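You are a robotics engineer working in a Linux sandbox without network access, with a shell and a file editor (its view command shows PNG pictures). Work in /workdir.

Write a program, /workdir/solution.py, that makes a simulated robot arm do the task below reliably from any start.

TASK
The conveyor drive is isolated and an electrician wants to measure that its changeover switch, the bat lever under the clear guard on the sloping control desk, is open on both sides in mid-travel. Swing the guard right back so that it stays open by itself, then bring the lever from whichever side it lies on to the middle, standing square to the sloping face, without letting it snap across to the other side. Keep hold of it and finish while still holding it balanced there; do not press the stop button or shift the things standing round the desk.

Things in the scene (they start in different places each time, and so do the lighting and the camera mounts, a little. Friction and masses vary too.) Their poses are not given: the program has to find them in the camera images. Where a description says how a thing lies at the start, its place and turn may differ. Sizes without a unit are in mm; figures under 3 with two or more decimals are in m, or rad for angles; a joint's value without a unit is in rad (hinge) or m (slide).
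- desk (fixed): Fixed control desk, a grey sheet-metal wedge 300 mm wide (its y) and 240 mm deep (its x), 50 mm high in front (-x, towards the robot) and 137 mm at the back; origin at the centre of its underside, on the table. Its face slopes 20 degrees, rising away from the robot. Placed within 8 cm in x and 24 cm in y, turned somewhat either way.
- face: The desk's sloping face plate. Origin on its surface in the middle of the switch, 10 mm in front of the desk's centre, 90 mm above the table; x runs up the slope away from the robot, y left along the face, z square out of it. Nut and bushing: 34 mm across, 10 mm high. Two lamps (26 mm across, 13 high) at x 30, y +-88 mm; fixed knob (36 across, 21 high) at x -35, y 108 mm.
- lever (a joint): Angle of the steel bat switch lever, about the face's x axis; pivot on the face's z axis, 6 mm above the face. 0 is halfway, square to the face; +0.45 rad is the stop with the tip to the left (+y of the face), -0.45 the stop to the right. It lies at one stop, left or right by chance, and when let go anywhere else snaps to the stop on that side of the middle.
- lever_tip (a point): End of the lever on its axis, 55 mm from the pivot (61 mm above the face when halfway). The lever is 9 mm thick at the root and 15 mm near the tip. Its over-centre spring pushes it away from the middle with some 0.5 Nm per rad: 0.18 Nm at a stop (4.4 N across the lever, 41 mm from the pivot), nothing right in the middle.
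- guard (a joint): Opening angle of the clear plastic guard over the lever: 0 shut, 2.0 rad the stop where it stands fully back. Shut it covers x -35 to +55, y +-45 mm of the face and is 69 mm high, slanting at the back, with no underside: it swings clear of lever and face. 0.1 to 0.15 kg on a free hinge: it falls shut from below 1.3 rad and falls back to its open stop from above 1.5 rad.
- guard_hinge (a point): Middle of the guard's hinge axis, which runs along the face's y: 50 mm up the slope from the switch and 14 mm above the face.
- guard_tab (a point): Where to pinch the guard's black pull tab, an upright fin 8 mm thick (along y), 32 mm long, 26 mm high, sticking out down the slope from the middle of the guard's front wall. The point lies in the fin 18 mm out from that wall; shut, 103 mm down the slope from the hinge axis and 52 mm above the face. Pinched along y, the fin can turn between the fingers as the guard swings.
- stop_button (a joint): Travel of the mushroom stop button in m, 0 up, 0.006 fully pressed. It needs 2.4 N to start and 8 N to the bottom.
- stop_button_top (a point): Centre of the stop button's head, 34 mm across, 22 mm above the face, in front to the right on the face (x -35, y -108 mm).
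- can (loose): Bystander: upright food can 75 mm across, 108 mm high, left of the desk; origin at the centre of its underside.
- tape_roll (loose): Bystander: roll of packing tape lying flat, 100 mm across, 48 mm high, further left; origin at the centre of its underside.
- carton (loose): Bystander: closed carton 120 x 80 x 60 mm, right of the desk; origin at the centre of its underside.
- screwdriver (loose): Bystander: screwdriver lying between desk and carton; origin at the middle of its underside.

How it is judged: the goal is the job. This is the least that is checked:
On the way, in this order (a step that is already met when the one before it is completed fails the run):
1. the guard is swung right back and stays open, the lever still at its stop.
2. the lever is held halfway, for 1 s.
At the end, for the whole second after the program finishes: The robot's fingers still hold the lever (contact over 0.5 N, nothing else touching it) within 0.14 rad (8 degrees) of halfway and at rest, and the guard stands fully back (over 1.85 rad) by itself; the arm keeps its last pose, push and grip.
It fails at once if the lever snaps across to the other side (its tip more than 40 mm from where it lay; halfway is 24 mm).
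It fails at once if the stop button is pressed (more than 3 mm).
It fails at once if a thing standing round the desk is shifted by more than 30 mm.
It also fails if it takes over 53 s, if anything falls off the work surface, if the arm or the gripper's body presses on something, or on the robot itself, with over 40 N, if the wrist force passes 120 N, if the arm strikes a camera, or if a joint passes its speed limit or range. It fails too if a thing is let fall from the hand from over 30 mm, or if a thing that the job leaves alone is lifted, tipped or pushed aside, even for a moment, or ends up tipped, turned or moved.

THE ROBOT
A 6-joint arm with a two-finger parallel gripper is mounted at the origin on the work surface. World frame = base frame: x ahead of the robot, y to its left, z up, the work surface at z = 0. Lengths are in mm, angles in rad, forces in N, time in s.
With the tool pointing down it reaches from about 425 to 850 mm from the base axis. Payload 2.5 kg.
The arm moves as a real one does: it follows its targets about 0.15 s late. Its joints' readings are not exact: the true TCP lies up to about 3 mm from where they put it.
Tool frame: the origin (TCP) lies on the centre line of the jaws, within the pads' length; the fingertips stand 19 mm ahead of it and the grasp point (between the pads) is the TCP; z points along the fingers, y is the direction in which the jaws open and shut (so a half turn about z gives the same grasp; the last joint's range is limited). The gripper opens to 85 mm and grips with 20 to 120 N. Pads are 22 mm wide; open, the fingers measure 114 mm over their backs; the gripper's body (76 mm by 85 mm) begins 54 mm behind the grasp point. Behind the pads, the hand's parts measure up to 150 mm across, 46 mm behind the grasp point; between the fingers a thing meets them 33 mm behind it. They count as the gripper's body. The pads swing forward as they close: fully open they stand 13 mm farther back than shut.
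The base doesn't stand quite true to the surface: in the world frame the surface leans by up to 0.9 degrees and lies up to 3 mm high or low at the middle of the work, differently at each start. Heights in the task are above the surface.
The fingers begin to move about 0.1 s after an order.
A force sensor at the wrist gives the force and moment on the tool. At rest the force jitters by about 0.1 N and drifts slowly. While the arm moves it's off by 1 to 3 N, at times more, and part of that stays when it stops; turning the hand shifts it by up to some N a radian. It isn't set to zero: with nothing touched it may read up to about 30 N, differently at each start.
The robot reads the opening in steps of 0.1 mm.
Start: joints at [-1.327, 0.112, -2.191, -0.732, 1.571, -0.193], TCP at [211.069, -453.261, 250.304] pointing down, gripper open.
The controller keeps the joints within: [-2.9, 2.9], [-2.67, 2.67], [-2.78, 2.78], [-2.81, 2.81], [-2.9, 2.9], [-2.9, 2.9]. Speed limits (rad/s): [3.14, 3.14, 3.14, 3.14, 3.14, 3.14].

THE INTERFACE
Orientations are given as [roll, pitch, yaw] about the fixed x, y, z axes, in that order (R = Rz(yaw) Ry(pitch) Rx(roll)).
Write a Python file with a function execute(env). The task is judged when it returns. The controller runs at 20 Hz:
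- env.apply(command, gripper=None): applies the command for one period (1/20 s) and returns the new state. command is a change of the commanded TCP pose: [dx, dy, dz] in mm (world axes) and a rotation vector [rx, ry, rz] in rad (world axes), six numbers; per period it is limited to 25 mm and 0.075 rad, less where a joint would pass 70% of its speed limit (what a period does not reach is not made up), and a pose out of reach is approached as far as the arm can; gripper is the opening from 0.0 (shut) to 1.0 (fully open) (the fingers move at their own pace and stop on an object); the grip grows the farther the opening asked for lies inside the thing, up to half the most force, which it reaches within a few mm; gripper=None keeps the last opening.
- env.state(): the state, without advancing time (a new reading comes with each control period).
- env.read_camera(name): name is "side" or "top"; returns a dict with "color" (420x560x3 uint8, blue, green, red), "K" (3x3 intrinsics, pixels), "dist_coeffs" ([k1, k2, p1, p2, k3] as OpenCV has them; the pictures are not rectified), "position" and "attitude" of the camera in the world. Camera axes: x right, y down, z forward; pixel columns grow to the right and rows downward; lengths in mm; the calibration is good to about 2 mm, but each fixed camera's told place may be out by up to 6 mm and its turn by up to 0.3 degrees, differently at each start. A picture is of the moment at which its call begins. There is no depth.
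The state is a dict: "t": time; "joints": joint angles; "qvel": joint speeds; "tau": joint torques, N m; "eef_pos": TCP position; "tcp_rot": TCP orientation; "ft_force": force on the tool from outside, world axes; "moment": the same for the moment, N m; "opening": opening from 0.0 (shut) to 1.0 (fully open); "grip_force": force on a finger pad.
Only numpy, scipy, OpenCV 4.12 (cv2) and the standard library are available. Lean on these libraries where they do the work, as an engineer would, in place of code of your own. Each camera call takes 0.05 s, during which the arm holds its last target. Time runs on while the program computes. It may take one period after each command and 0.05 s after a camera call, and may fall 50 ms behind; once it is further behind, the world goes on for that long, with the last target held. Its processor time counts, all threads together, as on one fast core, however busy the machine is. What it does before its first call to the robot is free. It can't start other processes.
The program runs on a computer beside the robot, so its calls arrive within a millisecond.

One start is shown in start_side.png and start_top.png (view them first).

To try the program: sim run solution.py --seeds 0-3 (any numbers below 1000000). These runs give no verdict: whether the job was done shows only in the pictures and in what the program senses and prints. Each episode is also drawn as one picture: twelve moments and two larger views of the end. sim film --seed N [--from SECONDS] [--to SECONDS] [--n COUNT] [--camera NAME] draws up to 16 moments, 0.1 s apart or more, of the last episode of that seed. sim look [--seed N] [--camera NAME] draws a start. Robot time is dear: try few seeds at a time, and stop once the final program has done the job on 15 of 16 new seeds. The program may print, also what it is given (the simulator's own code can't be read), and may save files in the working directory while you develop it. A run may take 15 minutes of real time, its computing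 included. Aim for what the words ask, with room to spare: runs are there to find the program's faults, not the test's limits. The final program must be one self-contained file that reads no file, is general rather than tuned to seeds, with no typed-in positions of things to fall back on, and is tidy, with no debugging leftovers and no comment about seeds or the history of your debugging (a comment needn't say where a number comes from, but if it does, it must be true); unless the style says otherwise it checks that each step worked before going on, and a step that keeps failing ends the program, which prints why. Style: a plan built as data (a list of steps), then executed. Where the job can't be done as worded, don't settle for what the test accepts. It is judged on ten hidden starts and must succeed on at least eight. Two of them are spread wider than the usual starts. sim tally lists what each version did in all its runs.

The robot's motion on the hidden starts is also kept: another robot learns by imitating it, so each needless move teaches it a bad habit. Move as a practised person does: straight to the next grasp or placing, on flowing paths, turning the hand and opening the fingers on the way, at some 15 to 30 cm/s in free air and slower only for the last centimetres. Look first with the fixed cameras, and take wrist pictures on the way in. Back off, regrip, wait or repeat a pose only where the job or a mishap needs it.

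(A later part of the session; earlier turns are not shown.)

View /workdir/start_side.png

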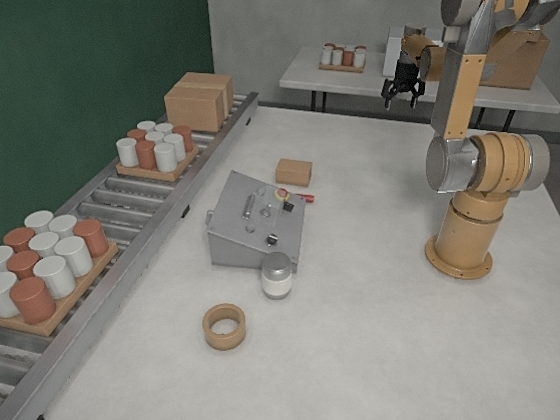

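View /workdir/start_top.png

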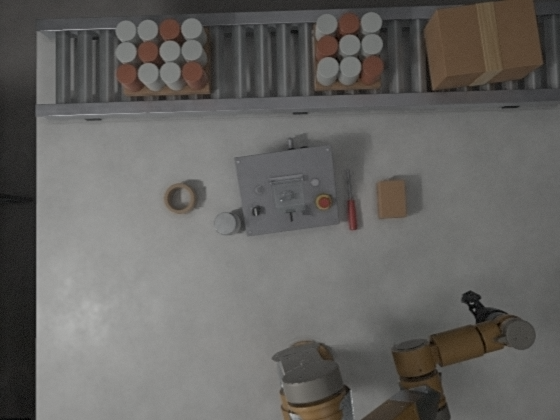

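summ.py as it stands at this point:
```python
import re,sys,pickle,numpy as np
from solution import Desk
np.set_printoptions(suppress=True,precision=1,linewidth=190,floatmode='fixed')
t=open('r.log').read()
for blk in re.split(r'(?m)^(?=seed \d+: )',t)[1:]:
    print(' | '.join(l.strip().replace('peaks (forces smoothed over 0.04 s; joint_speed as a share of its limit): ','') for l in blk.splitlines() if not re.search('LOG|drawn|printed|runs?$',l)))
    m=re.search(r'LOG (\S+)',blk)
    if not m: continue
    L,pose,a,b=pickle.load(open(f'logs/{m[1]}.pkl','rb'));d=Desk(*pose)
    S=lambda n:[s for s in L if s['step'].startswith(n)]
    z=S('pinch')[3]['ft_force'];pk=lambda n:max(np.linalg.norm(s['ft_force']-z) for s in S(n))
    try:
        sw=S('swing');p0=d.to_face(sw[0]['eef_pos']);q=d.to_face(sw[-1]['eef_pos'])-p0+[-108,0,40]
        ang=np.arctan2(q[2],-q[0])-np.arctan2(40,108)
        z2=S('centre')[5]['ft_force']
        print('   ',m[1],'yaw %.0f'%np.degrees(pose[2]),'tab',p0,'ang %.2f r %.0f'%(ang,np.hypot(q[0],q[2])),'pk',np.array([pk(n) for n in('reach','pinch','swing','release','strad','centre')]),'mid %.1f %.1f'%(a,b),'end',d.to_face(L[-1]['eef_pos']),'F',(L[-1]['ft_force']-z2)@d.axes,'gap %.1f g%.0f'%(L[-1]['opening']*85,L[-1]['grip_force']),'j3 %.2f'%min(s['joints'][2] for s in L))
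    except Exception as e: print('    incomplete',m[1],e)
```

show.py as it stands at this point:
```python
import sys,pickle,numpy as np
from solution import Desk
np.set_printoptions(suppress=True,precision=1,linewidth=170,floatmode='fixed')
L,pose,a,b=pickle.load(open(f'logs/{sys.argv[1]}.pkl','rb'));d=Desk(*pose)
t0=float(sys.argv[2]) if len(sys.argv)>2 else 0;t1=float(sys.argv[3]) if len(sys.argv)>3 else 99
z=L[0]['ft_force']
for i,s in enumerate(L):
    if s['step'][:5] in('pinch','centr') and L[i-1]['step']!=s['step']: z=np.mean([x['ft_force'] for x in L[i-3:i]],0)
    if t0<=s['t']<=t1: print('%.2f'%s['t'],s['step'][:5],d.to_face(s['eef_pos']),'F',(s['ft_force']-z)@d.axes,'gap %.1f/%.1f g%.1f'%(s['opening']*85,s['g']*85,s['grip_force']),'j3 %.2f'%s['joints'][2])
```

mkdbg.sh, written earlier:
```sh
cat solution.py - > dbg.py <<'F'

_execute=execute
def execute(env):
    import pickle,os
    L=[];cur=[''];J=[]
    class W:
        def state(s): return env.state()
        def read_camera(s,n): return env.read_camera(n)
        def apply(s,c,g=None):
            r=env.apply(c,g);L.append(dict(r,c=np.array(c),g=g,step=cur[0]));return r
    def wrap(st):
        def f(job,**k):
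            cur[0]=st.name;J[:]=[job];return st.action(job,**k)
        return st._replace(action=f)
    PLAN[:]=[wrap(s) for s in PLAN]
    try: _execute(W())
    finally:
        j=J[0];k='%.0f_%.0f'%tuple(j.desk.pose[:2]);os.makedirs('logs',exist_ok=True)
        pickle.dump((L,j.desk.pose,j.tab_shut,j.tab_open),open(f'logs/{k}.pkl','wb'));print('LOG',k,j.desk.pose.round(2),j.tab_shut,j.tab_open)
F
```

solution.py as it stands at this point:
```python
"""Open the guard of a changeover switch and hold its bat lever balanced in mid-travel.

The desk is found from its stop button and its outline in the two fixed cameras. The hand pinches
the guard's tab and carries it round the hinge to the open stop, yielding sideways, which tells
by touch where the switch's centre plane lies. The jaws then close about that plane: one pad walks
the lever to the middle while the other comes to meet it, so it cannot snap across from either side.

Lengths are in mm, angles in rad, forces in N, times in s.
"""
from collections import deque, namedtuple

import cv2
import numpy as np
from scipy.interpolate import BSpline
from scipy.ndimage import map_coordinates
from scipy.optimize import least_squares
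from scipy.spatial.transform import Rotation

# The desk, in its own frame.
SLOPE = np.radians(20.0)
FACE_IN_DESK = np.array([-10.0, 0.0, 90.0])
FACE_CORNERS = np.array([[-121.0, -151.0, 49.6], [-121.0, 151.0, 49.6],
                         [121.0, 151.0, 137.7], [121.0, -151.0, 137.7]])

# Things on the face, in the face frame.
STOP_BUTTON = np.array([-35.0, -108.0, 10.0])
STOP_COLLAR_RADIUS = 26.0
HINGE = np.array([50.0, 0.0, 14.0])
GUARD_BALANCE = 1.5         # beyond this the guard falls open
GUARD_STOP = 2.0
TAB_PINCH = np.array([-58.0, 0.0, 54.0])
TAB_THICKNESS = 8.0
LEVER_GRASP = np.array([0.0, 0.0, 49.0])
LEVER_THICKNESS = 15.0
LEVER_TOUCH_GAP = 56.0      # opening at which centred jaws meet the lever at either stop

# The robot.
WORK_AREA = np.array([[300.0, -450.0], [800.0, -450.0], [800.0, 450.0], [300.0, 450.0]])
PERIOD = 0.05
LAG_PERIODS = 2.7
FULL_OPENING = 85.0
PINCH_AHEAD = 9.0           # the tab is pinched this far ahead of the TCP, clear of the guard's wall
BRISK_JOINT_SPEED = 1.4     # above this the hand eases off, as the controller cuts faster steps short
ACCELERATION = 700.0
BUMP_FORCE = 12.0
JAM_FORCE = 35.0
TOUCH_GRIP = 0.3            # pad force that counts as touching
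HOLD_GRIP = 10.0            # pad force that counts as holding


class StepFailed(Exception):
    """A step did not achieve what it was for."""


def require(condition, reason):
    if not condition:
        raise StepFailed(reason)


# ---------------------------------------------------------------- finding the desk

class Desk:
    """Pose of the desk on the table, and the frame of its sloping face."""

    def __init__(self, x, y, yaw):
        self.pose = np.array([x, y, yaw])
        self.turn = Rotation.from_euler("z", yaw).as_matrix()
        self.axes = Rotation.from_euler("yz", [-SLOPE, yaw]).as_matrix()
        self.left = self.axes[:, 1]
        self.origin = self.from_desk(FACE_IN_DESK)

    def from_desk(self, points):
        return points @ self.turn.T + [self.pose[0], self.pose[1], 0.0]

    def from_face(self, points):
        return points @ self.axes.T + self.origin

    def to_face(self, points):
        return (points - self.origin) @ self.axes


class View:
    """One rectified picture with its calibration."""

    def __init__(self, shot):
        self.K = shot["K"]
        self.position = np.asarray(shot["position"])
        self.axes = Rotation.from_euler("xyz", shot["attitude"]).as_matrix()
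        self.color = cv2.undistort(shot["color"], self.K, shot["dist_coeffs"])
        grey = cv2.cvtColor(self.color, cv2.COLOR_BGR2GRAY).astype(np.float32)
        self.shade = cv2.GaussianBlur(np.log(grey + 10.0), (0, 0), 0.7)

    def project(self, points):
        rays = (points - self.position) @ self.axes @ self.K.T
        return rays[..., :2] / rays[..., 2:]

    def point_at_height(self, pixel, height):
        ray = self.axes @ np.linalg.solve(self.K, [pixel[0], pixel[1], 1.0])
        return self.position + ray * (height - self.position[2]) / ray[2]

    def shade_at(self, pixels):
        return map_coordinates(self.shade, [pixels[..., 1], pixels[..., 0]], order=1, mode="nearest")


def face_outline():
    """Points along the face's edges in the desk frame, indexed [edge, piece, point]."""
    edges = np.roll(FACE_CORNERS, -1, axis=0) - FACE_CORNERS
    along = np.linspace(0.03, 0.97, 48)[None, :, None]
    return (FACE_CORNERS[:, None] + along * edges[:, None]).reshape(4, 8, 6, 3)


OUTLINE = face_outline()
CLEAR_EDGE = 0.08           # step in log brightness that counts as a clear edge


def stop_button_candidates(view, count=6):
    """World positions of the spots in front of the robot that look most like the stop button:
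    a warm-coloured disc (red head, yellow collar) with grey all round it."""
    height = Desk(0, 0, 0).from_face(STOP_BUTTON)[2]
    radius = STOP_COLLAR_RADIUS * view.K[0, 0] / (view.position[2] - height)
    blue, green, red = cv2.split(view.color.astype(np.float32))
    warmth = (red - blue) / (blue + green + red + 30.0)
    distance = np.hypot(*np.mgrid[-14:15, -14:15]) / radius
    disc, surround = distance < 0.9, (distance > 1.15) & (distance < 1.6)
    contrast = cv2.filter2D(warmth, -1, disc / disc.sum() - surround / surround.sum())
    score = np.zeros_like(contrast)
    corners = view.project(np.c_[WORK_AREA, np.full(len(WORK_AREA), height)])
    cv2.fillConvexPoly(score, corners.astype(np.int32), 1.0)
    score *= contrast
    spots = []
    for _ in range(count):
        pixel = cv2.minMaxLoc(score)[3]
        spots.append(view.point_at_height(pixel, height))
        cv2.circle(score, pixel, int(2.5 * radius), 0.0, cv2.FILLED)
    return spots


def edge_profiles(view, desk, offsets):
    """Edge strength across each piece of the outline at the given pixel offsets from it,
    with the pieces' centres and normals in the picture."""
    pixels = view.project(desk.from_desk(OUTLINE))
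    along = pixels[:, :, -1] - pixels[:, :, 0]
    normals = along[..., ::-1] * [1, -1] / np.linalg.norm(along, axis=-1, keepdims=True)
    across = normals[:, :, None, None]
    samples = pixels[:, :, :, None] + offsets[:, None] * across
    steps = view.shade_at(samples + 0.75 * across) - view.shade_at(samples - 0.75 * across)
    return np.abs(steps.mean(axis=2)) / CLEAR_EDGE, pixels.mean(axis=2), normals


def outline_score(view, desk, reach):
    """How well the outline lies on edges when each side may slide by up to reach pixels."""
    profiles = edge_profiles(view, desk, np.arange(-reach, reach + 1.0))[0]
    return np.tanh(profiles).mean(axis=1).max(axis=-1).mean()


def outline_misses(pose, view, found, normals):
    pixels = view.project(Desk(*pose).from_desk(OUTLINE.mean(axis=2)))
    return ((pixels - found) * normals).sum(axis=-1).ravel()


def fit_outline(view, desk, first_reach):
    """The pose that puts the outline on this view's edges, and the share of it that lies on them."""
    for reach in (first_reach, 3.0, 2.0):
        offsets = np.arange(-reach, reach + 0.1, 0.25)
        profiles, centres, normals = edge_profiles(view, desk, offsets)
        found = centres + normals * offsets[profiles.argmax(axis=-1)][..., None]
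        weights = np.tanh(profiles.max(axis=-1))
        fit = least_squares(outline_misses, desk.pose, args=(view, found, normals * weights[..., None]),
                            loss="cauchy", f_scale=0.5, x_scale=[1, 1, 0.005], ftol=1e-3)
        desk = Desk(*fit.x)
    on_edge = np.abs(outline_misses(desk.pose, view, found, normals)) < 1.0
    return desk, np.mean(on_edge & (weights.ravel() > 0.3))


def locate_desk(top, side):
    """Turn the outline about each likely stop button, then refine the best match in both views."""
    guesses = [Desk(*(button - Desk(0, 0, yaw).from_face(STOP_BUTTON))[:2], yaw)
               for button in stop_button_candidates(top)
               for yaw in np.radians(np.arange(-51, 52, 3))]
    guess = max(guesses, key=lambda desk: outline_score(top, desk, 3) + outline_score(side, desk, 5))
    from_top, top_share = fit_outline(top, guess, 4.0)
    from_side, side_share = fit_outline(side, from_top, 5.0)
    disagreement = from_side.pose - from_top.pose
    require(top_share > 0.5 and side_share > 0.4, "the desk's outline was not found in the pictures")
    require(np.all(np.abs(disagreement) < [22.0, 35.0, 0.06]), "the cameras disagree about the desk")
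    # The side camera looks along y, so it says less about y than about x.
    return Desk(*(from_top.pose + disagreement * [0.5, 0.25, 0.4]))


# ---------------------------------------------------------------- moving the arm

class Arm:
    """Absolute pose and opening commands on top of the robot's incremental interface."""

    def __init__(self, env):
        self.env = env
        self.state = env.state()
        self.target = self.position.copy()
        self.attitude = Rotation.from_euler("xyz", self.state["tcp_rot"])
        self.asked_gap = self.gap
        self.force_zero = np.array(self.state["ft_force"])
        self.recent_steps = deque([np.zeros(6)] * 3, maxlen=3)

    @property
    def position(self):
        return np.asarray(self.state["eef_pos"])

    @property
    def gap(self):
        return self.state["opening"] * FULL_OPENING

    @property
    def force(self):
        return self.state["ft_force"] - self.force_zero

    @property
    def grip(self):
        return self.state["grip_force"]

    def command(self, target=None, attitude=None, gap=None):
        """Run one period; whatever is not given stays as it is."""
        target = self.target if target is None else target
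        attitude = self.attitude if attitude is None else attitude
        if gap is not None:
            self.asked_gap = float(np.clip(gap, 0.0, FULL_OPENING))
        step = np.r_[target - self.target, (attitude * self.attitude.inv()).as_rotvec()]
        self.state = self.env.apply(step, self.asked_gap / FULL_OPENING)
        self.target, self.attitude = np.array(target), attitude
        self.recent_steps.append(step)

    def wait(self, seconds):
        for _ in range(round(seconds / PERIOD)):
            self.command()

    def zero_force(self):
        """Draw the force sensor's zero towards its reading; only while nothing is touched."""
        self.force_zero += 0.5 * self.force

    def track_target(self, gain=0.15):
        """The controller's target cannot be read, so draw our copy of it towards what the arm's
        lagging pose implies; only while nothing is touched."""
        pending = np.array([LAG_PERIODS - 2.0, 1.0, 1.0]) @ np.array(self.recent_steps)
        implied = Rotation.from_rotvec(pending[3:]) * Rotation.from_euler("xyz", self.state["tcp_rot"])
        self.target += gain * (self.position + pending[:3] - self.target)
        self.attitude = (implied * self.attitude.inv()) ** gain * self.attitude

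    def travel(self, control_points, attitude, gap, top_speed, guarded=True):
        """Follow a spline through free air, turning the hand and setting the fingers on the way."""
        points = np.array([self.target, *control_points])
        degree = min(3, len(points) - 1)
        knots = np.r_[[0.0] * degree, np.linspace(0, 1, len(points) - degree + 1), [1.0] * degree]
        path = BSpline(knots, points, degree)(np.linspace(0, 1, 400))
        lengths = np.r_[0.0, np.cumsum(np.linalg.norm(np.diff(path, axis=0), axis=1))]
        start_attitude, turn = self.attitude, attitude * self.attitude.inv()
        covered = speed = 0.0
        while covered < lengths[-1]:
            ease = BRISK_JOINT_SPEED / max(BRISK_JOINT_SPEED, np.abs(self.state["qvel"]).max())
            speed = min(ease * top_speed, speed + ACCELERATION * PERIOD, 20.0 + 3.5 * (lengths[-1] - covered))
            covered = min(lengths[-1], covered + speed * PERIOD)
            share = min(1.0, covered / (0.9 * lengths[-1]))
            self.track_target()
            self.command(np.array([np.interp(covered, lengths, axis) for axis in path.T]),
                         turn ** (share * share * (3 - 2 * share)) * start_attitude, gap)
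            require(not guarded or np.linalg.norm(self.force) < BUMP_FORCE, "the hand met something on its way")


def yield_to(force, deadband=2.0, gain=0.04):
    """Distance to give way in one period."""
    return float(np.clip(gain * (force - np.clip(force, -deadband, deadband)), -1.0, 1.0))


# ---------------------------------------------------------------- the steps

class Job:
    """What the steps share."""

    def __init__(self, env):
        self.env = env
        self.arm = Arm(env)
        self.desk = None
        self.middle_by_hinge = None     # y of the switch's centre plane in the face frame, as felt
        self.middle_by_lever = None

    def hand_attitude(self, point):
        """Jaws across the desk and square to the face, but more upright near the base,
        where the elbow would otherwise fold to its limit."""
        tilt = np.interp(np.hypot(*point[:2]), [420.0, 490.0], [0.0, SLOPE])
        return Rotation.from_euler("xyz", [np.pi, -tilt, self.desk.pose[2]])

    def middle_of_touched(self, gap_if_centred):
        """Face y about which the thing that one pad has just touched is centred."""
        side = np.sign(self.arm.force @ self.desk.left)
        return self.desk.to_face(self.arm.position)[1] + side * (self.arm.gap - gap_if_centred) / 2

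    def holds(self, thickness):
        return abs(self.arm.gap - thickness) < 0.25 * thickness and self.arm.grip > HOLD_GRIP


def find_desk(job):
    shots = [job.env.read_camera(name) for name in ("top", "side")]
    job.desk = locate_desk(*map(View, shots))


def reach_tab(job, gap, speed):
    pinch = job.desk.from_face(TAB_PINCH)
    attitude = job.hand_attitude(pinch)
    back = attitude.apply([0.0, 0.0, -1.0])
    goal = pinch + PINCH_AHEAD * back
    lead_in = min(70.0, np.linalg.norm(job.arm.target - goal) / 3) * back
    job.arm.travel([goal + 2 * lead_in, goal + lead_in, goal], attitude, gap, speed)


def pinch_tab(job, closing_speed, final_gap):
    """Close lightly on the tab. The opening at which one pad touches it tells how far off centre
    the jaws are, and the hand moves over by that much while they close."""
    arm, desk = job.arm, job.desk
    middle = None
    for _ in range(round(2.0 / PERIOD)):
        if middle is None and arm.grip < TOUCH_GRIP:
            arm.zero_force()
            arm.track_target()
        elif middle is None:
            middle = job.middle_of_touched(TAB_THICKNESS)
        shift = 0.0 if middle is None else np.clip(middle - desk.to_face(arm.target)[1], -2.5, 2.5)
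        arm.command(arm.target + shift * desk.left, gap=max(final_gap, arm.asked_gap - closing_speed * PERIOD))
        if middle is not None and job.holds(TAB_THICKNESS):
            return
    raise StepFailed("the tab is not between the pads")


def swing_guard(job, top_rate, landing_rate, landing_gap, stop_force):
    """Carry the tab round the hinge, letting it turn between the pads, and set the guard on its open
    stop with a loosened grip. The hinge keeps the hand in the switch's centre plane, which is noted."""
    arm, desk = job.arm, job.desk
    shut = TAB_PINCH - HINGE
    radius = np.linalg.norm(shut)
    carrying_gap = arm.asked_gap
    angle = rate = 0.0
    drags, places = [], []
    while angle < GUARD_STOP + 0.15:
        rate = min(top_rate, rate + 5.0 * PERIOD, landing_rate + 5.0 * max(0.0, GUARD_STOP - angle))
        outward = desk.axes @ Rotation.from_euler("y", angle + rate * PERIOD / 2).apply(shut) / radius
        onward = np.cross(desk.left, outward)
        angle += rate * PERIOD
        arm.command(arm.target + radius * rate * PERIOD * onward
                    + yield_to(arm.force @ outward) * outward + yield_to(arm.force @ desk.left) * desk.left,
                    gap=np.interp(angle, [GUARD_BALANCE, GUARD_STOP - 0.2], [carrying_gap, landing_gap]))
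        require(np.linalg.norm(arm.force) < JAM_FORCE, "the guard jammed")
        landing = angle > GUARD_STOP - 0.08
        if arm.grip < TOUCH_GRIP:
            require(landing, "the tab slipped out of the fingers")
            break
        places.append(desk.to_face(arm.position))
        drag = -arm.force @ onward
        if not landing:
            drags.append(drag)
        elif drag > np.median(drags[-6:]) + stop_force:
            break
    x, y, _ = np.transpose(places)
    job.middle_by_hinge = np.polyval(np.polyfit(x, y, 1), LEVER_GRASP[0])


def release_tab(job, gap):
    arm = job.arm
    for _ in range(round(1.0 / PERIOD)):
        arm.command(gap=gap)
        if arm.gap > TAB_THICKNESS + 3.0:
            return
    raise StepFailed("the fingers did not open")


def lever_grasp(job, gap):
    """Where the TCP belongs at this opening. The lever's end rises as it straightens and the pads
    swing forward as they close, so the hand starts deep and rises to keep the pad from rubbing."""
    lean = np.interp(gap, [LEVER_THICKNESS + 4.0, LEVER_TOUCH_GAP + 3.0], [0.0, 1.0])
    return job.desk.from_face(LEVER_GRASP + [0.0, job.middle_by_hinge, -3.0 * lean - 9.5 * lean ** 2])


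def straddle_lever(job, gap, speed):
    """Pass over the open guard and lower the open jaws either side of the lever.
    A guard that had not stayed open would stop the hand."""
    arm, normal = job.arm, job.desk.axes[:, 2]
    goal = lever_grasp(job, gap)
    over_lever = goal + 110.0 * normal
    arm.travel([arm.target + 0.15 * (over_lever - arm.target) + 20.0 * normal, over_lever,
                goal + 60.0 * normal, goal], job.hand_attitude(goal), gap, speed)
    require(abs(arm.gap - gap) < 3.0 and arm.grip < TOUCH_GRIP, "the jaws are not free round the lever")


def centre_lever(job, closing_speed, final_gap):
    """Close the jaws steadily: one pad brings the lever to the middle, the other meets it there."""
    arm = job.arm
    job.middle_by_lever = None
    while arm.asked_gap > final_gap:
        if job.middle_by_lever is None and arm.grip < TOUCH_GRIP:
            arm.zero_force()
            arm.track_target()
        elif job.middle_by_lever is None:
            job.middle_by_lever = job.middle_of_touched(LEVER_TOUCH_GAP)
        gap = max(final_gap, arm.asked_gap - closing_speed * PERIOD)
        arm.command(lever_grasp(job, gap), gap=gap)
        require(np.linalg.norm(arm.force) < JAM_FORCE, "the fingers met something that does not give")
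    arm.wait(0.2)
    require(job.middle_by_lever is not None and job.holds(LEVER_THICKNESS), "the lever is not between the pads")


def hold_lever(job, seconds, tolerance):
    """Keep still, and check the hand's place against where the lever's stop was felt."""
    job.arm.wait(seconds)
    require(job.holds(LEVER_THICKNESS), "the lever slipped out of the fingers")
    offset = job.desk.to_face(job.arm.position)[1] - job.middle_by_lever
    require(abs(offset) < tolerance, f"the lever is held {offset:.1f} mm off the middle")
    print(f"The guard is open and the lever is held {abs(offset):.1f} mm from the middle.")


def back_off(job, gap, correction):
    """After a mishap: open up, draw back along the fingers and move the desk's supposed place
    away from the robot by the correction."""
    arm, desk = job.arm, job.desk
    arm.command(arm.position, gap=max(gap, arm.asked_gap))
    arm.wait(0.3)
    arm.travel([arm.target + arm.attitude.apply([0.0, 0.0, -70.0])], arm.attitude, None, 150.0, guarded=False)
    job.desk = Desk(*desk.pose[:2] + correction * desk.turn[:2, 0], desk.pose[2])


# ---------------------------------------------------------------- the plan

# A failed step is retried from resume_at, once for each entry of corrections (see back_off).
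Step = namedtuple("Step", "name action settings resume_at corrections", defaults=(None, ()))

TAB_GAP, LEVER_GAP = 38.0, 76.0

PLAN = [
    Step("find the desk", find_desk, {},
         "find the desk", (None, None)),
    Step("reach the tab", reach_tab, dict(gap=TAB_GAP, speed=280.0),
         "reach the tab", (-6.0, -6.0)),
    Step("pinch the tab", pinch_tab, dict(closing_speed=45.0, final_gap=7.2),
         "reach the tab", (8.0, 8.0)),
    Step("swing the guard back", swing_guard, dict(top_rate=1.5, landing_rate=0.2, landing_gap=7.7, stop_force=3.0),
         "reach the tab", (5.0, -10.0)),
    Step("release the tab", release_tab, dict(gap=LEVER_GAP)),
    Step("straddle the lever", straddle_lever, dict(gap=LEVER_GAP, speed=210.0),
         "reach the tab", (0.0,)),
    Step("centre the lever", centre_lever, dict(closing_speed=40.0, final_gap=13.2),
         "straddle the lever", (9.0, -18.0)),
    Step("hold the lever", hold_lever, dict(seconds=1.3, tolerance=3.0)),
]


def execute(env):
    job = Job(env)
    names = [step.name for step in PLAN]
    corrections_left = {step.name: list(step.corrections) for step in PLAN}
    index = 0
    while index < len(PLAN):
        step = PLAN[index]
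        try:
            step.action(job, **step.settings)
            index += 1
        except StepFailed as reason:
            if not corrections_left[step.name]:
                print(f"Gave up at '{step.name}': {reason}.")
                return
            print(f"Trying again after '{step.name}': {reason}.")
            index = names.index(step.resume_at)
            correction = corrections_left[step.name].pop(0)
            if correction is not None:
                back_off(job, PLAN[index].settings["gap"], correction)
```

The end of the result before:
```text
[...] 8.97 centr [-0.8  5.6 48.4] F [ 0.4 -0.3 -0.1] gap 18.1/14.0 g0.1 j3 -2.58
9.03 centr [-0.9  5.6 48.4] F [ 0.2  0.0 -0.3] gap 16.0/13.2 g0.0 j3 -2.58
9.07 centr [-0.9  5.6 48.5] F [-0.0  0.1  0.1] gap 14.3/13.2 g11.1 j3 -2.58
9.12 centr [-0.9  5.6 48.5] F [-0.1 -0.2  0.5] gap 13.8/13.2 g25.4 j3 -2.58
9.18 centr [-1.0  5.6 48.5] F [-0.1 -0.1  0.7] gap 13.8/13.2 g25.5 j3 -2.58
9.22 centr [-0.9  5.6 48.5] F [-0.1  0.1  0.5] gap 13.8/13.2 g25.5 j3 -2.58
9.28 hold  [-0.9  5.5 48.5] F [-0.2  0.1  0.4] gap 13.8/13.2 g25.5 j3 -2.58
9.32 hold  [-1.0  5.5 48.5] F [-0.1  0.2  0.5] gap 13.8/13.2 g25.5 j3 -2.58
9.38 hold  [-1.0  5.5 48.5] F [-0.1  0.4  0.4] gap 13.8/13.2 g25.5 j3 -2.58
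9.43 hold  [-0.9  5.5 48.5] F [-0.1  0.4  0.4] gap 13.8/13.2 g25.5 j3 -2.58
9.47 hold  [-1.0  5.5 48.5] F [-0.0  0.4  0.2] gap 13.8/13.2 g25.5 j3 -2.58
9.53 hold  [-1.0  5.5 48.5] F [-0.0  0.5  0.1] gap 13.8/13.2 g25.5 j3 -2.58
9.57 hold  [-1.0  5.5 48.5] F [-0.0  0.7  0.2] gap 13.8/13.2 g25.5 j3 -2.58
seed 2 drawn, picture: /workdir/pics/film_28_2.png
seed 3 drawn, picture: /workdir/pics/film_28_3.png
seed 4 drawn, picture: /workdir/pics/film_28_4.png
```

```bash
cd /workdir; python3 - <<'E'
s=open('solution.py').read()
def rep(a,b,new):
    global s
    i=s.index(a);j=s.index(b,i) if b else len(s);s=s[:i]+new+s[j:]
def sub(a,b):
    global s
    assert a in s,a
    s=s.replace(a,b)
rep('def swing_guard','def release_tab','''def swing_guard(job, final_angle, top_rate, final_gap):
    """Carry the tab round the hinge, letting it turn between the pads, until the guard is all but on
    its open stop. The grip loosens past the balance, so that a stop met early only makes the tab
    slide. The hinge keeps the hand in the switch's centre plane, which is noted on the way."""
    arm, desk = job.arm, job.desk
    shut = TAB_PINCH - HINGE
    radius = np.linalg.norm(shut)
    carrying_gap = arm.asked_gap
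    angle = rate = 0.0
    places = []
    while angle < final_angle:
        rate = min(top_rate, rate + 5.0 * PERIOD, 0.15 + 5.0 * (final_angle - angle))
        outward = desk.axes @ Rotation.from_euler("y", angle + rate * PERIOD / 2).apply(shut) / radius
        angle += rate * PERIOD
        arm.command(arm.target + radius * rate * PERIOD * np.cross(desk.left, outward)
                    + yield_to(arm.force @ outward) * outward + yield_to(arm.force @ desk.left) * desk.left,
                    gap=np.interp(angle, [GUARD_BALANCE, final_angle - 0.1], [carrying_gap, final_gap]))
        if angle < final_angle - 0.1:
            require(arm.grip > TOUCH_GRIP, "the tab slipped out of the fingers")
            require(np.linalg.norm(arm.force) < JAM_FORCE, "the guard jammed")
            places.append(desk.to_face(arm.position))
    x, y, _ = np.transpose(places)
    job.middle_by_hinge = np.polyval(np.polyfit(x, y, 1), LEVER_GRASP[0])


''')
sub("dict(top_rate=1.5, landing_rate=0.2, landing_gap=7.7, stop_force=3.0)","dict(final_angle=GUARD_STOP - 0.03, top_rate=1.5, final_gap=8.0)")
sub("carries it round the hinge to the open stop,","carries it right back round the hinge,")
open('solution.py','w').write(s)
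E
sh mkdbg.sh; sim run dbg.py --seeds 11-13 > r.log; python3 summ.py;python3 show.py $(awk '/LOG/{print $2;exit}' r.log) 4.8 6; sim film --seed 11 --from 2.8 --to 9.5 --n 12 --camera side
```

```text
seed 11: ran (11.42 s, 0.07 s of it while the program computed) | {'wrist_N': 15.08, 'joint_speed': 0.61} | The guard is open and the lever is held 0.2 mm from the middle.
    498_-32 yaw -16 tab [-56.5   2.0  60.9] ang 1.92 r 116 pk [ 2.8  7.6 15.5  1.6  2.8  3.5] mid 2.3 2.0 end [-0.7  2.2 48.6] F [-0.4 -0.0  0.8] gap 13.7 g25 j3 -2.62
seed 12: ran (11.58 s, 0.08 s of it while the program computed) | {'wrist_N': 6.96, 'joint_speed': 0.31} | The guard is open and the lever is held 0.1 mm from the middle.
    617_10 yaw -3 tab [-58.3  -1.4  61.6] ang 1.94 r 114 pk [2.7 4.1 7.5 2.6 2.1 3.7] mid -1.1 -1.2 end [-0.3 -1.3 48.6] F [ 0.4 -1.3 -0.2] gap 13.8 g27 j3 -2.69
seed 13: ran (11.93 s, 0.08 s of it while the program computed) | {'wrist_N': 6.89, 'joint_speed': 0.32} | The guard is open and the lever is held 0.1 mm from the middle.
    585_154 yaw 20 tab [-57.9   0.1  62.2] ang 1.94 r 114 pk [3.5 1.9 7.4 2.6 2.3 4.0] mid -0.3 -0.1 end [-0.3 -0.2 48.6] F [ 1.3  1.8 -0.3] gap 13.8 g27 j3 -2.77
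4.83 swing [ 81.1   2.3 134.5] F [-1.0 -0.9 10.7] gap 7.5/7.6 g18.5 j3 -2.14
4.88 swing [ 89.7   2.3 132.4] F [ 1.0 -0.8 10.8] gap 7.5/7.8 g18.7 j3 -2.11
4.92 swing [ 98.1   2.3 129.5] F [ 1.6 -0.7  9.4] gap 7.6/7.9 g13.9 j3 -2.09
4.97 swing [105.9   2.2 126.1] F [ 3.4 -2.2  8.4] gap 7.8/8.0 g8.3 j3 -2.06
5.03 swing [112.3   2.2 122.3] F [ 3.0 -1.4  5.9] gap 7.9/8.0 g3.8 j3 -2.04
5.08 swing [116.2   2.2 118.1] F [ 0.5 -0.9  1.6] gap 8.0/8.0 g0.8 j3 -2.02
5.12 swing [118.8   2.1 114.2] F [-0.1  0.5  1.2] gap 8.0/8.0 g0.7 j3 -2.01
5.17 swing [121.8   2.1 111.9] F [-0.0  0.2  0.4] gap 8.0/8.0 g0.6 j3 -1.99
5.22 swing [124.4   2.1 110.4] F [-0.4 -0.0 -0.9] gap 8.0/8.0 g0.6 j3 -1.99
5.28 swing [126.4   2.1 109.3] F [-0.3 -1.1 -1.1] gap 8.0/8.0 g0.6 j3 -1.98
5.33 relea [128.1   2.1 108.5] F [-1.0 -0.8 -0.9] gap 8.0/76.0 g0.6 j3 -1.97
5.38 relea [129.3   2.1 108.1] F [-0.8 -0.8 -0.9] gap 8.0/76.0 g0.6 j3 -1.97
5.42 relea [130.3   2.5 108.1] F [0.0 0.5 0.3] gap 13.9/76.0 g0.0 j3 -1.97
5.47 strad [131.0   2.6 108.3] F [-0.2 -0.0  0.1] gap 21.3/76.0 g0.0 j3 -1.97
5.53 strad [131.2   2.5 108.4] F [ 0.0 -0.1  0.2] gap 28.6/76.0 g0.0 j3 -1.97
5.58 strad [130.6   2.6 108.6] F [ 0.4  0.1 -0.6] gap 36.1/76.0 g0.0 j3 -1.97
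5.62 strad [129.2   2.4 110.2] F [ 0.2 -0.3 -0.8] gap 43.6/76.0 g0.0 j3 -1.97
5.67 strad [126.3   2.5 113.2] F [ 0.5 -0.1 -1.3] gap 51.0/76.0 g0.0 j3 -1.98
5.72 strad [121.7   2.4 116.7] F [ 0.3 -1.3 -0.4] gap 58.3/76.0 g0.0 j3 -2.00
5.78 strad [116.0   2.2 121.0] F [ 0.6 -1.3 -0.4] gap 65.6/76.0 g0.0 j3 -2.03
5.83 strad [108.9   2.2 125.4] F [ 0.4 -1.0 -0.1] gap 72.4/76.0 g0.0 j3 -2.07
5.88 strad [100.3   2.2 129.1] F [ 1.0 -0.2  0.7] gap 75.8/76.0 g0.0 j3 -2.11
5.92 strad [ 90.7   2.3 131.9] F [ 0.7  0.9 -0.3] gap 75.9/76.0 g0.0 j3 -2.16
5.97 strad [ 80.7   2.4 133.9] F [-0.3 -0.5 -0.2] gap 75.9/76.0 g0.0 j3 -2.21
picture: /workdir/pics/part_0_11.png
```

```bash
cd /workdir; python3 - <<'E'
import pickle,numpy as np
np.set_printoptions(suppress=True,precision=2,linewidth=170,floatmode='fixed')
L=pickle.load(open('logs/585_154.pkl','rb'))[0]
for s in L[:160:4]: print('%.2f'%s['t'],s['step'][:5],s['eef_pos'].round(),s['tcp_rot'],s['joints'])
E
```

View /workdir/pics/part_0_11.png

```text
0.23 reach [ 210.00 -449.00  244.00] [-3.14  0.02 -1.14] [-1.33  0.12 -2.20 -0.73  1.57 -0.19]
0.43 reach [ 213.00 -444.00  247.00] [-3.14  0.01 -1.14] [-1.32  0.10 -2.21 -0.73  1.57 -0.18]
0.63 reach [ 227.00 -414.00  249.00] [-3.14  0.00 -1.11] [-1.27  0.04 -2.27 -0.74  1.57 -0.16]
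0.83 reach [ 249.00 -365.00  249.00] [-3.12 -0.01 -1.04] [-1.20 -0.05 -2.38 -0.76  1.59 -0.16]
1.03 reach [ 272.00 -313.00  248.00] [-3.10 -0.04 -0.92] [-1.11 -0.14 -2.48 -0.79  1.61 -0.19]
1.23 reach [ 295.00 -261.00  248.00] [-3.09 -0.07 -0.76] [-1.01 -0.21 -2.57 -0.84  1.64 -0.25]
1.43 reach [ 319.00 -210.00  247.00] [-3.07 -0.12 -0.57] [-0.90 -0.26 -2.64 -0.91  1.68 -0.32]
1.63 reach [ 342.00 -160.00  245.00] [-3.07 -0.18 -0.38] [-0.77 -0.26 -2.70 -1.01  1.71 -0.39]
1.83 reach [ 366.00 -109.00  243.00] [-3.08 -0.23 -0.18] [-0.63 -0.19 -2.75 -1.16  1.73 -0.45]
2.03 reach [391.00 -59.00 238.00] [-3.09 -0.28  0.00] [-0.49 -0.06 -2.77 -1.36  1.74 -0.48]
2.23 reach [415.00  -8.00 230.00] [-3.11 -0.31  0.16] [-0.35  0.11 -2.76 -1.55  1.75 -0.49]
2.43 reach [441.00  40.00 218.00] [-3.13 -0.33  0.28] [-0.21  0.29 -2.71 -1.71  1.74 -0.47]
2.63 reach [467.00  86.00 199.00] [-3.14 -0.35  0.34] [-0.09  0.46 -2.62 -1.83  1.72 -0.41]
2.83 reach [489.00 116.00 167.00] [-3.14 -0.35  0.36] [-0.01  0.64 -2.53 -1.92  1.70 -0.35]
3.03 reach [499.00 124.00 144.00] [-3.14 -0.35  0.35] [ 0.01  0.75 -2.48 -1.99  1.69 -0.33]
3.23 reach [503.00 125.00 133.00] [ 3.14 -0.35  0.35] [ 0.01  0.80 -2.45 -2.02  1.68 -0.32]
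3.43 pinch [504.00 125.00 129.00] [ 3.14 -0.35  0.35] [ 0.01  0.82 -2.45 -2.03  1.68 -0.32]
3.63 pinch [504.00 125.00 129.00] [ 3.14 -0.35  0.35] [ 0.01  0.82 -2.44 -2.03  1.68 -0.32]
3.83 pinch [504.00 125.00 129.00] [ 3.14 -0.35  0.35] [ 0.01  0.82 -2.44 -2.03  1.68 -0.32]
4.03 pinch [504.00 125.00 129.00] [ 3.14 -0.35  0.35] [ 0.01  0.82 -2.44 -2.03  1.68 -0.32]
4.23 swing [504.00 125.00 129.00] [ 3.14 -0.35  0.35] [ 0.01  0.82 -2.44 -2.03  1.68 -0.32]
4.43 swing [505.00 125.00 138.00] [-3.14 -0.35  0.35] [ 0.01  0.78 -2.45 -1.98  1.68 -0.32]
4.63 swing [511.00 127.00 167.00] [-3.14 -0.35  0.35] [ 0.01  0.65 -2.44 -1.85  1.68 -0.31]
4.83 swing [527.00 132.00 196.00] [ 3.14 -0.34  0.35] [ 0.03  0.54 -2.39 -1.68  1.68 -0.30]
5.03 swing [550.00 141.00 219.00] [ 3.14 -0.35  0.35] [ 0.04  0.48 -2.29 -1.53  1.67 -0.29]
5.23 swing [579.00 151.00 235.00] [ 3.14 -0.35  0.35] [ 0.06  0.48 -2.18 -1.42  1.66 -0.27]
5.43 swing [611.00 162.00 241.00] [ 3.14 -0.35  0.35] [ 0.08  0.52 -2.06 -1.34  1.66 -0.25]
5.63 swing [640.00 173.00 238.00] [ 3.14 -0.35  0.35] [ 0.09  0.58 -1.95 -1.29  1.66 -0.24]
5.83 swing [652.00 178.00 233.00] [ 3.14 -0.35  0.35] [ 0.10  0.61 -1.90 -1.28  1.65 -0.24]
6.03 strad [656.00 180.00 233.00] [ 3.14 -0.35  0.35] [ 0.10  0.62 -1.88 -1.28  1.65 -0.23]
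6.23 strad [650.00 179.00 235.00] [-3.14 -0.35  0.35] [ 0.10  0.61 -1.90 -1.28  1.65 -0.24]
6.43 strad [622.00 168.00 242.00] [ 3.14 -0.35  0.35] [ 0.08  0.54 -2.02 -1.32  1.66 -0.25]
6.63 strad [584.00 154.00 236.00] [ 3.14 -0.35  0.35] [ 0.06  0.49 -2.16 -1.42  1.67 -0.27]
6.83 strad [553.00 142.00 215.00] [ 3.14 -0.36  0.35] [ 0.04  0.51 -2.29 -1.57  1.67 -0.29]
7.03 strad [549.00 140.00 174.00] [ 3.14 -0.35  0.35] [ 0.04  0.65 -2.31 -1.71  1.67 -0.29]
7.23 strad [556.00 142.00 143.00] [-3.14 -0.35  0.35] [ 0.04  0.76 -2.27 -1.79  1.67 -0.29]
7.43 strad [561.00 145.00 130.00] [-3.14 -0.35  0.35] [ 0.05  0.81 -2.24 -1.82  1.67 -0.28]
7.63 centr [563.00 146.00 123.00] [-3.14 -0.35  0.35] [ 0.05  0.84 -2.23 -1.83  1.67 -0.28]
7.83 centr [564.00 146.00 123.00] [ 3.14 -0.35  0.35] [ 0.05  0.84 -2.23 -1.83  1.67 -0.28]
8.03 centr [564.00 146.00 123.00] [ 3.14 -0.35  0.35] [ 0.05  0.84 -2.23 -1.83  1.67 -0.28]
```

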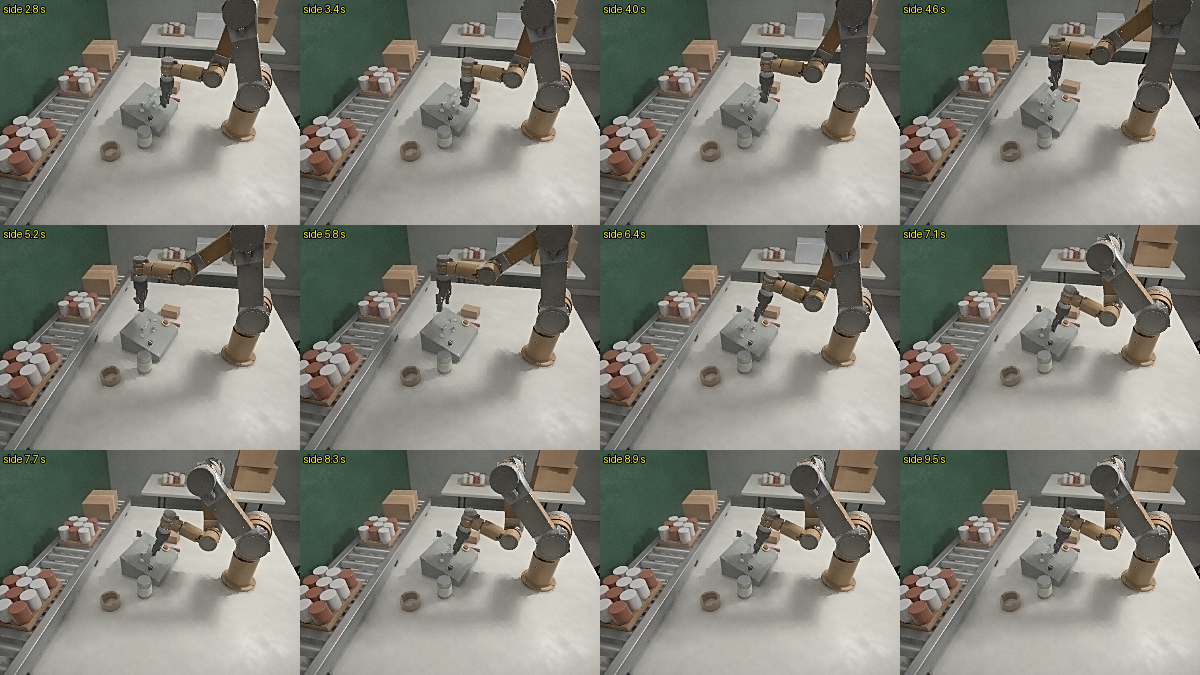

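```bash
cd /workdir; python3 - <<'E'
s=open('solution.py').read()
def rep(a,b,new):
    global s
    i=s.index(a);j=s.index(b,i) if b else len(s);s=s[:i]+new+s[j:]
def sub(a,b):
    global s
    assert a in s,a
    s=s.replace(a,b)
rep('def reach_tab','def pinch_tab','''def round_the_base(start, end):
    """Control point halfway from start to end that bows the path round the base instead of cutting in."""
    middle = (start + end) / 2
    radius = (np.hypot(*start[:2]) + np.hypot(*end[:2])) / 2
    return np.r_[middle[:2] * (radius / np.hypot(*middle[:2])) ** 1.5, middle[2]]


def reach_tab(job, gap, speed):
    """Sweep over to the tab and come down on it along the fingers."""
    arm = job.arm
    pinch = job.desk.from_face(TAB_PINCH)
    attitude = job.hand_attitude(pinch)
    back = attitude.apply([0.0, 0.0, -1.0])
    goal = pinch + PINCH_AHEAD * back
    lead_in = min(60.0, np.linalg.norm(arm.target - goal) / 3) * back
    above = goal + 2 * lead_in
    arm.travel([round_the_base(arm.target, above), above, goal + lead_in, goal], attitude, gap, speed)


''')
sub("[420.0, 490.0]","[420.0, 510.0]")
sub("final_gap=8.0","final_gap=7.85")
open('solution.py','w').write(s)
E
cat > offl.py <<'E'
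import numpy as np,itertools
from solution import *
import solution as S
def ik(p,R):
    z=R.apply([0,0,1.]);w=p-213.84*z;r=np.hypot(*w[:2]);q1=np.arctan2(w[1],w[0])-np.arcsin(95.66/r)
    e=np.array([np.cos(q1),np.sin(q1),0]);n=np.array([-e[1],e[0],0]);d=np.cross(z,n);d/=np.linalg.norm(d)
    if d@e<0:d=-d
    u=w-226.98*d;a,b=u@e,u[2]-313.8;q3=-np.arccos(np.clip((a*a+b*b-354.04**2-301.58**2)/(2*354.04*301.58),-1,1))
    q2=np.arctan2(a,b)-np.arctan2(301.58*np.sin(-q3),354.04+301.58*np.cos(q3));q4=np.arctan2(d@e,d[2])-q2+q3
    return np.array([q1,q2,q3,q4]),a
class Env:
    def __init__(s): s.p=np.array([211.069,-453.261,250.304]);s.R=Rotation.from_euler('xyz',[np.pi,0,-1.135]);s.H=[(s.p,s.R)]*4;s.g=1;s.Q=[];s.qv=np.zeros(4);s.grip=0
    def state(s):
        p=.7*s.H[-4][0]+.3*s.H[-3][0];return dict(eef_pos=p,tcp_rot=s.H[-4][1].as_euler('xyz'),opening=s.g,ft_force=np.zeros(3),grip_force=s.grip,qvel=s.qv)
    def apply(s,c,g):
        s.p=s.p+c[:3];s.R=Rotation.from_rotvec(c[3:])*s.R;s.H.append((s.p,s.R));s.g=g;q,a=ik(s.p,s.R);s.Q.append(np.r_[q,a])
        if len(s.Q)>4:s.qv=(s.Q[-4]-s.Q[-5])[:4]*20
        return s.state()
np.set_printoptions(suppress=True,precision=2)
for x,y,yaw in itertools.product((475,500,540,580,660),(-150,30,220),(-.5,.5)):
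    e=Env();j=Job(e);j.desk=Desk(x,y,yaw);reach_tab(j,38,280);n=len(e.Q)
    P=j.desk.to_face(np.array([h[0] for h in e.H]));off=np.hypot(P[:,0]-P[-1,0]-(P[:,2]-P[-1,2])*np.tan(SLOPE-np.interp(np.hypot(*e.p[:2]),[420,510],[0,SLOPE])),P[:,1])
    lat=np.interp(-85,-P[-25:,2],off[-25:])
    e.grip=20;swing_guard(j,1.97,1.5,7.85);e.grip=0;straddle_lever(j,76,210);Q=np.array(e.Q)
    print(x,y,yaw,'j3',Q[:n,2].min().round(2),Q[n:,2].min().round(2),'j4',Q[:,3].min().round(2),'rw',Q[:,4].min().round(),'vmax',(np.abs(np.diff(Q[:,:4],axis=0)).max()*20).round(2),'lat@85',lat.round(1),'T',n/20)
E
python3 offl.py
```

```text
475 -150 -0.5 j3 -2.6 -2.6 j4 -1.89 rw 179.0 vmax 2.08 lat@85 0.2 T 2.35
475 -150 0.5 j3 -2.55 -2.55 j4 -1.61 rw 192.0 vmax 1.46 lat@85 0.2 T 2.05
475 30 -0.5 j3 -2.63 -2.63 j4 -1.71 rw 168.0 vmax 1.68 lat@85 0.3 T 3.0
475 30 0.5 j3 -2.65 -2.65 j4 -1.66 rw 164.0 vmax 1.6 lat@85 0.2 T 2.7
475 220 -0.5 j3 -2.49 -2.47 j4 -1.78 rw 195.0 vmax 1.22 lat@85 0.2 T 3.85
475 220 0.5 j3 -2.59 -2.59 j4 -2.04 rw 172.0 vmax 2.08 lat@85 0.3 T 3.4
500 -150 -0.5 j3 -2.59 -2.59 j4 -2.04 rw 180.0 vmax 2.08 lat@85 0.2 T 2.4
500 -150 0.5 j3 -2.52 -2.52 j4 -1.68 rw 199.0 vmax 1.33 lat@85 0.2 T 2.1
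500 30 -0.5 j3 -2.58 -2.58 j4 -1.86 rw 180.0 vmax 1.81 lat@85 0.2 T 3.0
500 30 0.5 j3 -2.59 -2.59 j4 -1.8 rw 182.0 vmax 1.76 lat@85 0.2 T 2.7
500 220 -0.5 j3 -2.49 -2.42 j4 -1.72 rw 204.0 vmax 1.03 lat@85 0.2 T 3.85
500 220 0.5 j3 -2.59 -2.57 j4 -2.03 rw 169.0 vmax 1.8 lat@85 0.3 T 3.4
540 -150 -0.5 j3 -2.59 -2.54 j4 -1.99 rw 178.0 vmax 1.5 lat@85 0.2 T 2.45
540 -150 0.5 j3 -2.47 -2.45 j4 -1.61 rw 211.0 vmax 1.22 lat@85 0.2 T 2.15
540 30 -0.5 j3 -2.55 -2.53 j4 -1.96 rw 182.0 vmax 1.51 lat@85 0.2 T 3.1
540 30 0.5 j3 -2.56 -2.55 j4 -1.9 rw 182.0 vmax 1.55 lat@85 0.3 T 2.75
540 220 -0.5 j3 -2.41 -2.31 j4 -1.66 rw 231.0 vmax 0.92 lat@85 0.3 T 3.9
540 220 0.5 j3 -2.62 -2.51 j4 -2.01 rw 168.0 vmax 1.27 lat@85 0.4 T 3.4
580 -150 -0.5 j3 -2.57 -2.45 j4 -2.05 rw 188.0 vmax 1.3 lat@85 0.1 T 2.55
580 -150 0.5 j3 -2.36 -2.34 j4 -1.55 rw 239.0 vmax 1.04 lat@85 0.1 T 2.25
580 30 -0.5 j3 -2.56 -2.44 j4 -1.96 rw 190.0 vmax 1.13 lat@85 0.2 T 3.15
580 30 0.5 j3 -2.56 -2.49 j4 -1.88 rw 186.0 vmax 1.3 lat@85 0.3 T 2.75
580 220 -0.5 j3 -2.31 -2.2 j4 -1.58 rw 240.0 vmax 0.87 lat@85 0.3 T 3.9
580 220 0.5 j3 -2.53 -2.4 j4 -1.95 rw 197.0 vmax 1.11 lat@85 0.2 T 3.45
660 -150 -0.5 j3 -2.33 -2.18 j4 -1.78 rw 253.0 vmax 0.98 lat@85 0.1 T 2.7
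660 -150 0.5 j3 -2.19 -2.08 j4 -1.41 rw 264.0 vmax 0.83 lat@85 0.1 T 2.45
660 30 -0.5 j3 -2.32 -2.17 j4 -1.71 rw 248.0 vmax 0.88 lat@85 0.2 T 3.3
660 30 0.5 j3 -2.32 -2.22 j4 -1.66 rw 253.0 vmax 0.92 lat@85 0.2 T 2.95
660 220 -0.5 j3 -2.27 -1.95 j4 -1.42 rw 248.0 vmax 0.74 lat@85 0.2 T 4.0
660 220 0.5 j3 -2.29 -2.13 j4 -1.7 rw 250.0 vmax 0.87 lat@85 0.2 T 3.6
```

```bash
cd /workdir; sh mkdbg.sh; sim run dbg.py --seeds 16-18 > r.log; python3 summ.py
cp dbg.py inj.py; cat >> inj.py <<'E'
_loc=locate_desk
def locate_desk(a,b):
    d=_loc(a,b);return Desk(*d.pose[:2]-24*d.turn[:2,0],d.pose[2])
E
sim run inj.py --seeds 14 > r.log; python3 summ.py; grep drawn r.log
```

```text
seed 16: ran (11.35 s, 0.1 s of it while the program computed) | {'wrist_N': 11.42, 'joint_speed': 0.56} | The guard is open and the lever is held 0.1 mm from the middle.
    523_-113 yaw -20 tab [-57.0   8.9  62.5] ang 1.95 r 112 pk [ 3.4 10.1 10.9  3.7  2.8  3.1] mid 9.2 9.3 end [-0.6  9.1 48.5] F [ 0.0 -0.5  0.0] gap 13.8 g28 j3 -2.58
seed 17: ran (11.54 s, 0.09 s of it while the program computed) | {'wrist_N': 9.84, 'joint_speed': 0.45} | The guard is open and the lever is held 0.1 mm from the middle.
    550_26 yaw 20 tab [-57.1  -1.9  62.2] ang 1.94 r 115 pk [ 3.9  6.6 10.9  4.3  2.5  4.5] mid -2.6 -2.3 end [-0.6 -2.2 48.3] F [ 2.5  1.7 -3.1] gap 13.8 g26 j3 -2.57
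seed 18: ran (11.89 s, 0.09 s of it while the program computed) | {'wrist_N': 21.16, 'joint_speed': 0.58} | The guard is open and the lever is held 0.7 mm from the middle.
    500_69 yaw -7 tab [-57.0  -1.8  61.3] ang 1.92 r 117 pk [ 3.0  5.9 22.0  6.5  3.1  4.0] mid -2.7 -3.4 end [-0.8 -2.7 48.5] F [-0.9  1.3 -0.3] gap 13.8 g27 j3 -2.60
seed 14: ran (19.82 s, 0.07 s of it while the program computed) | {'wrist_N': 19.97, 'joint_speed': 0.57} | Trying again after 'pinch the tab': the tab is not between the pads. | Trying again after 'centre the lever': the lever is not between the pads. | The guard is open and the lever is held 0.1 mm from the middle.
    539_14 yaw -5 tab [-64.7  -1.8  66.0] ang 1.91 r 122 pk [ 3.0  8.6 19.9  7.7  3.8  4.1] mid -1.7 -1.8 end [-0.1 -1.8 48.8] F [-0.3 -1.8 -0.9] gap 13.8 g25 j3 -2.60
seed 14 drawn, picture: /workdir/pics/film_35_14.png
```

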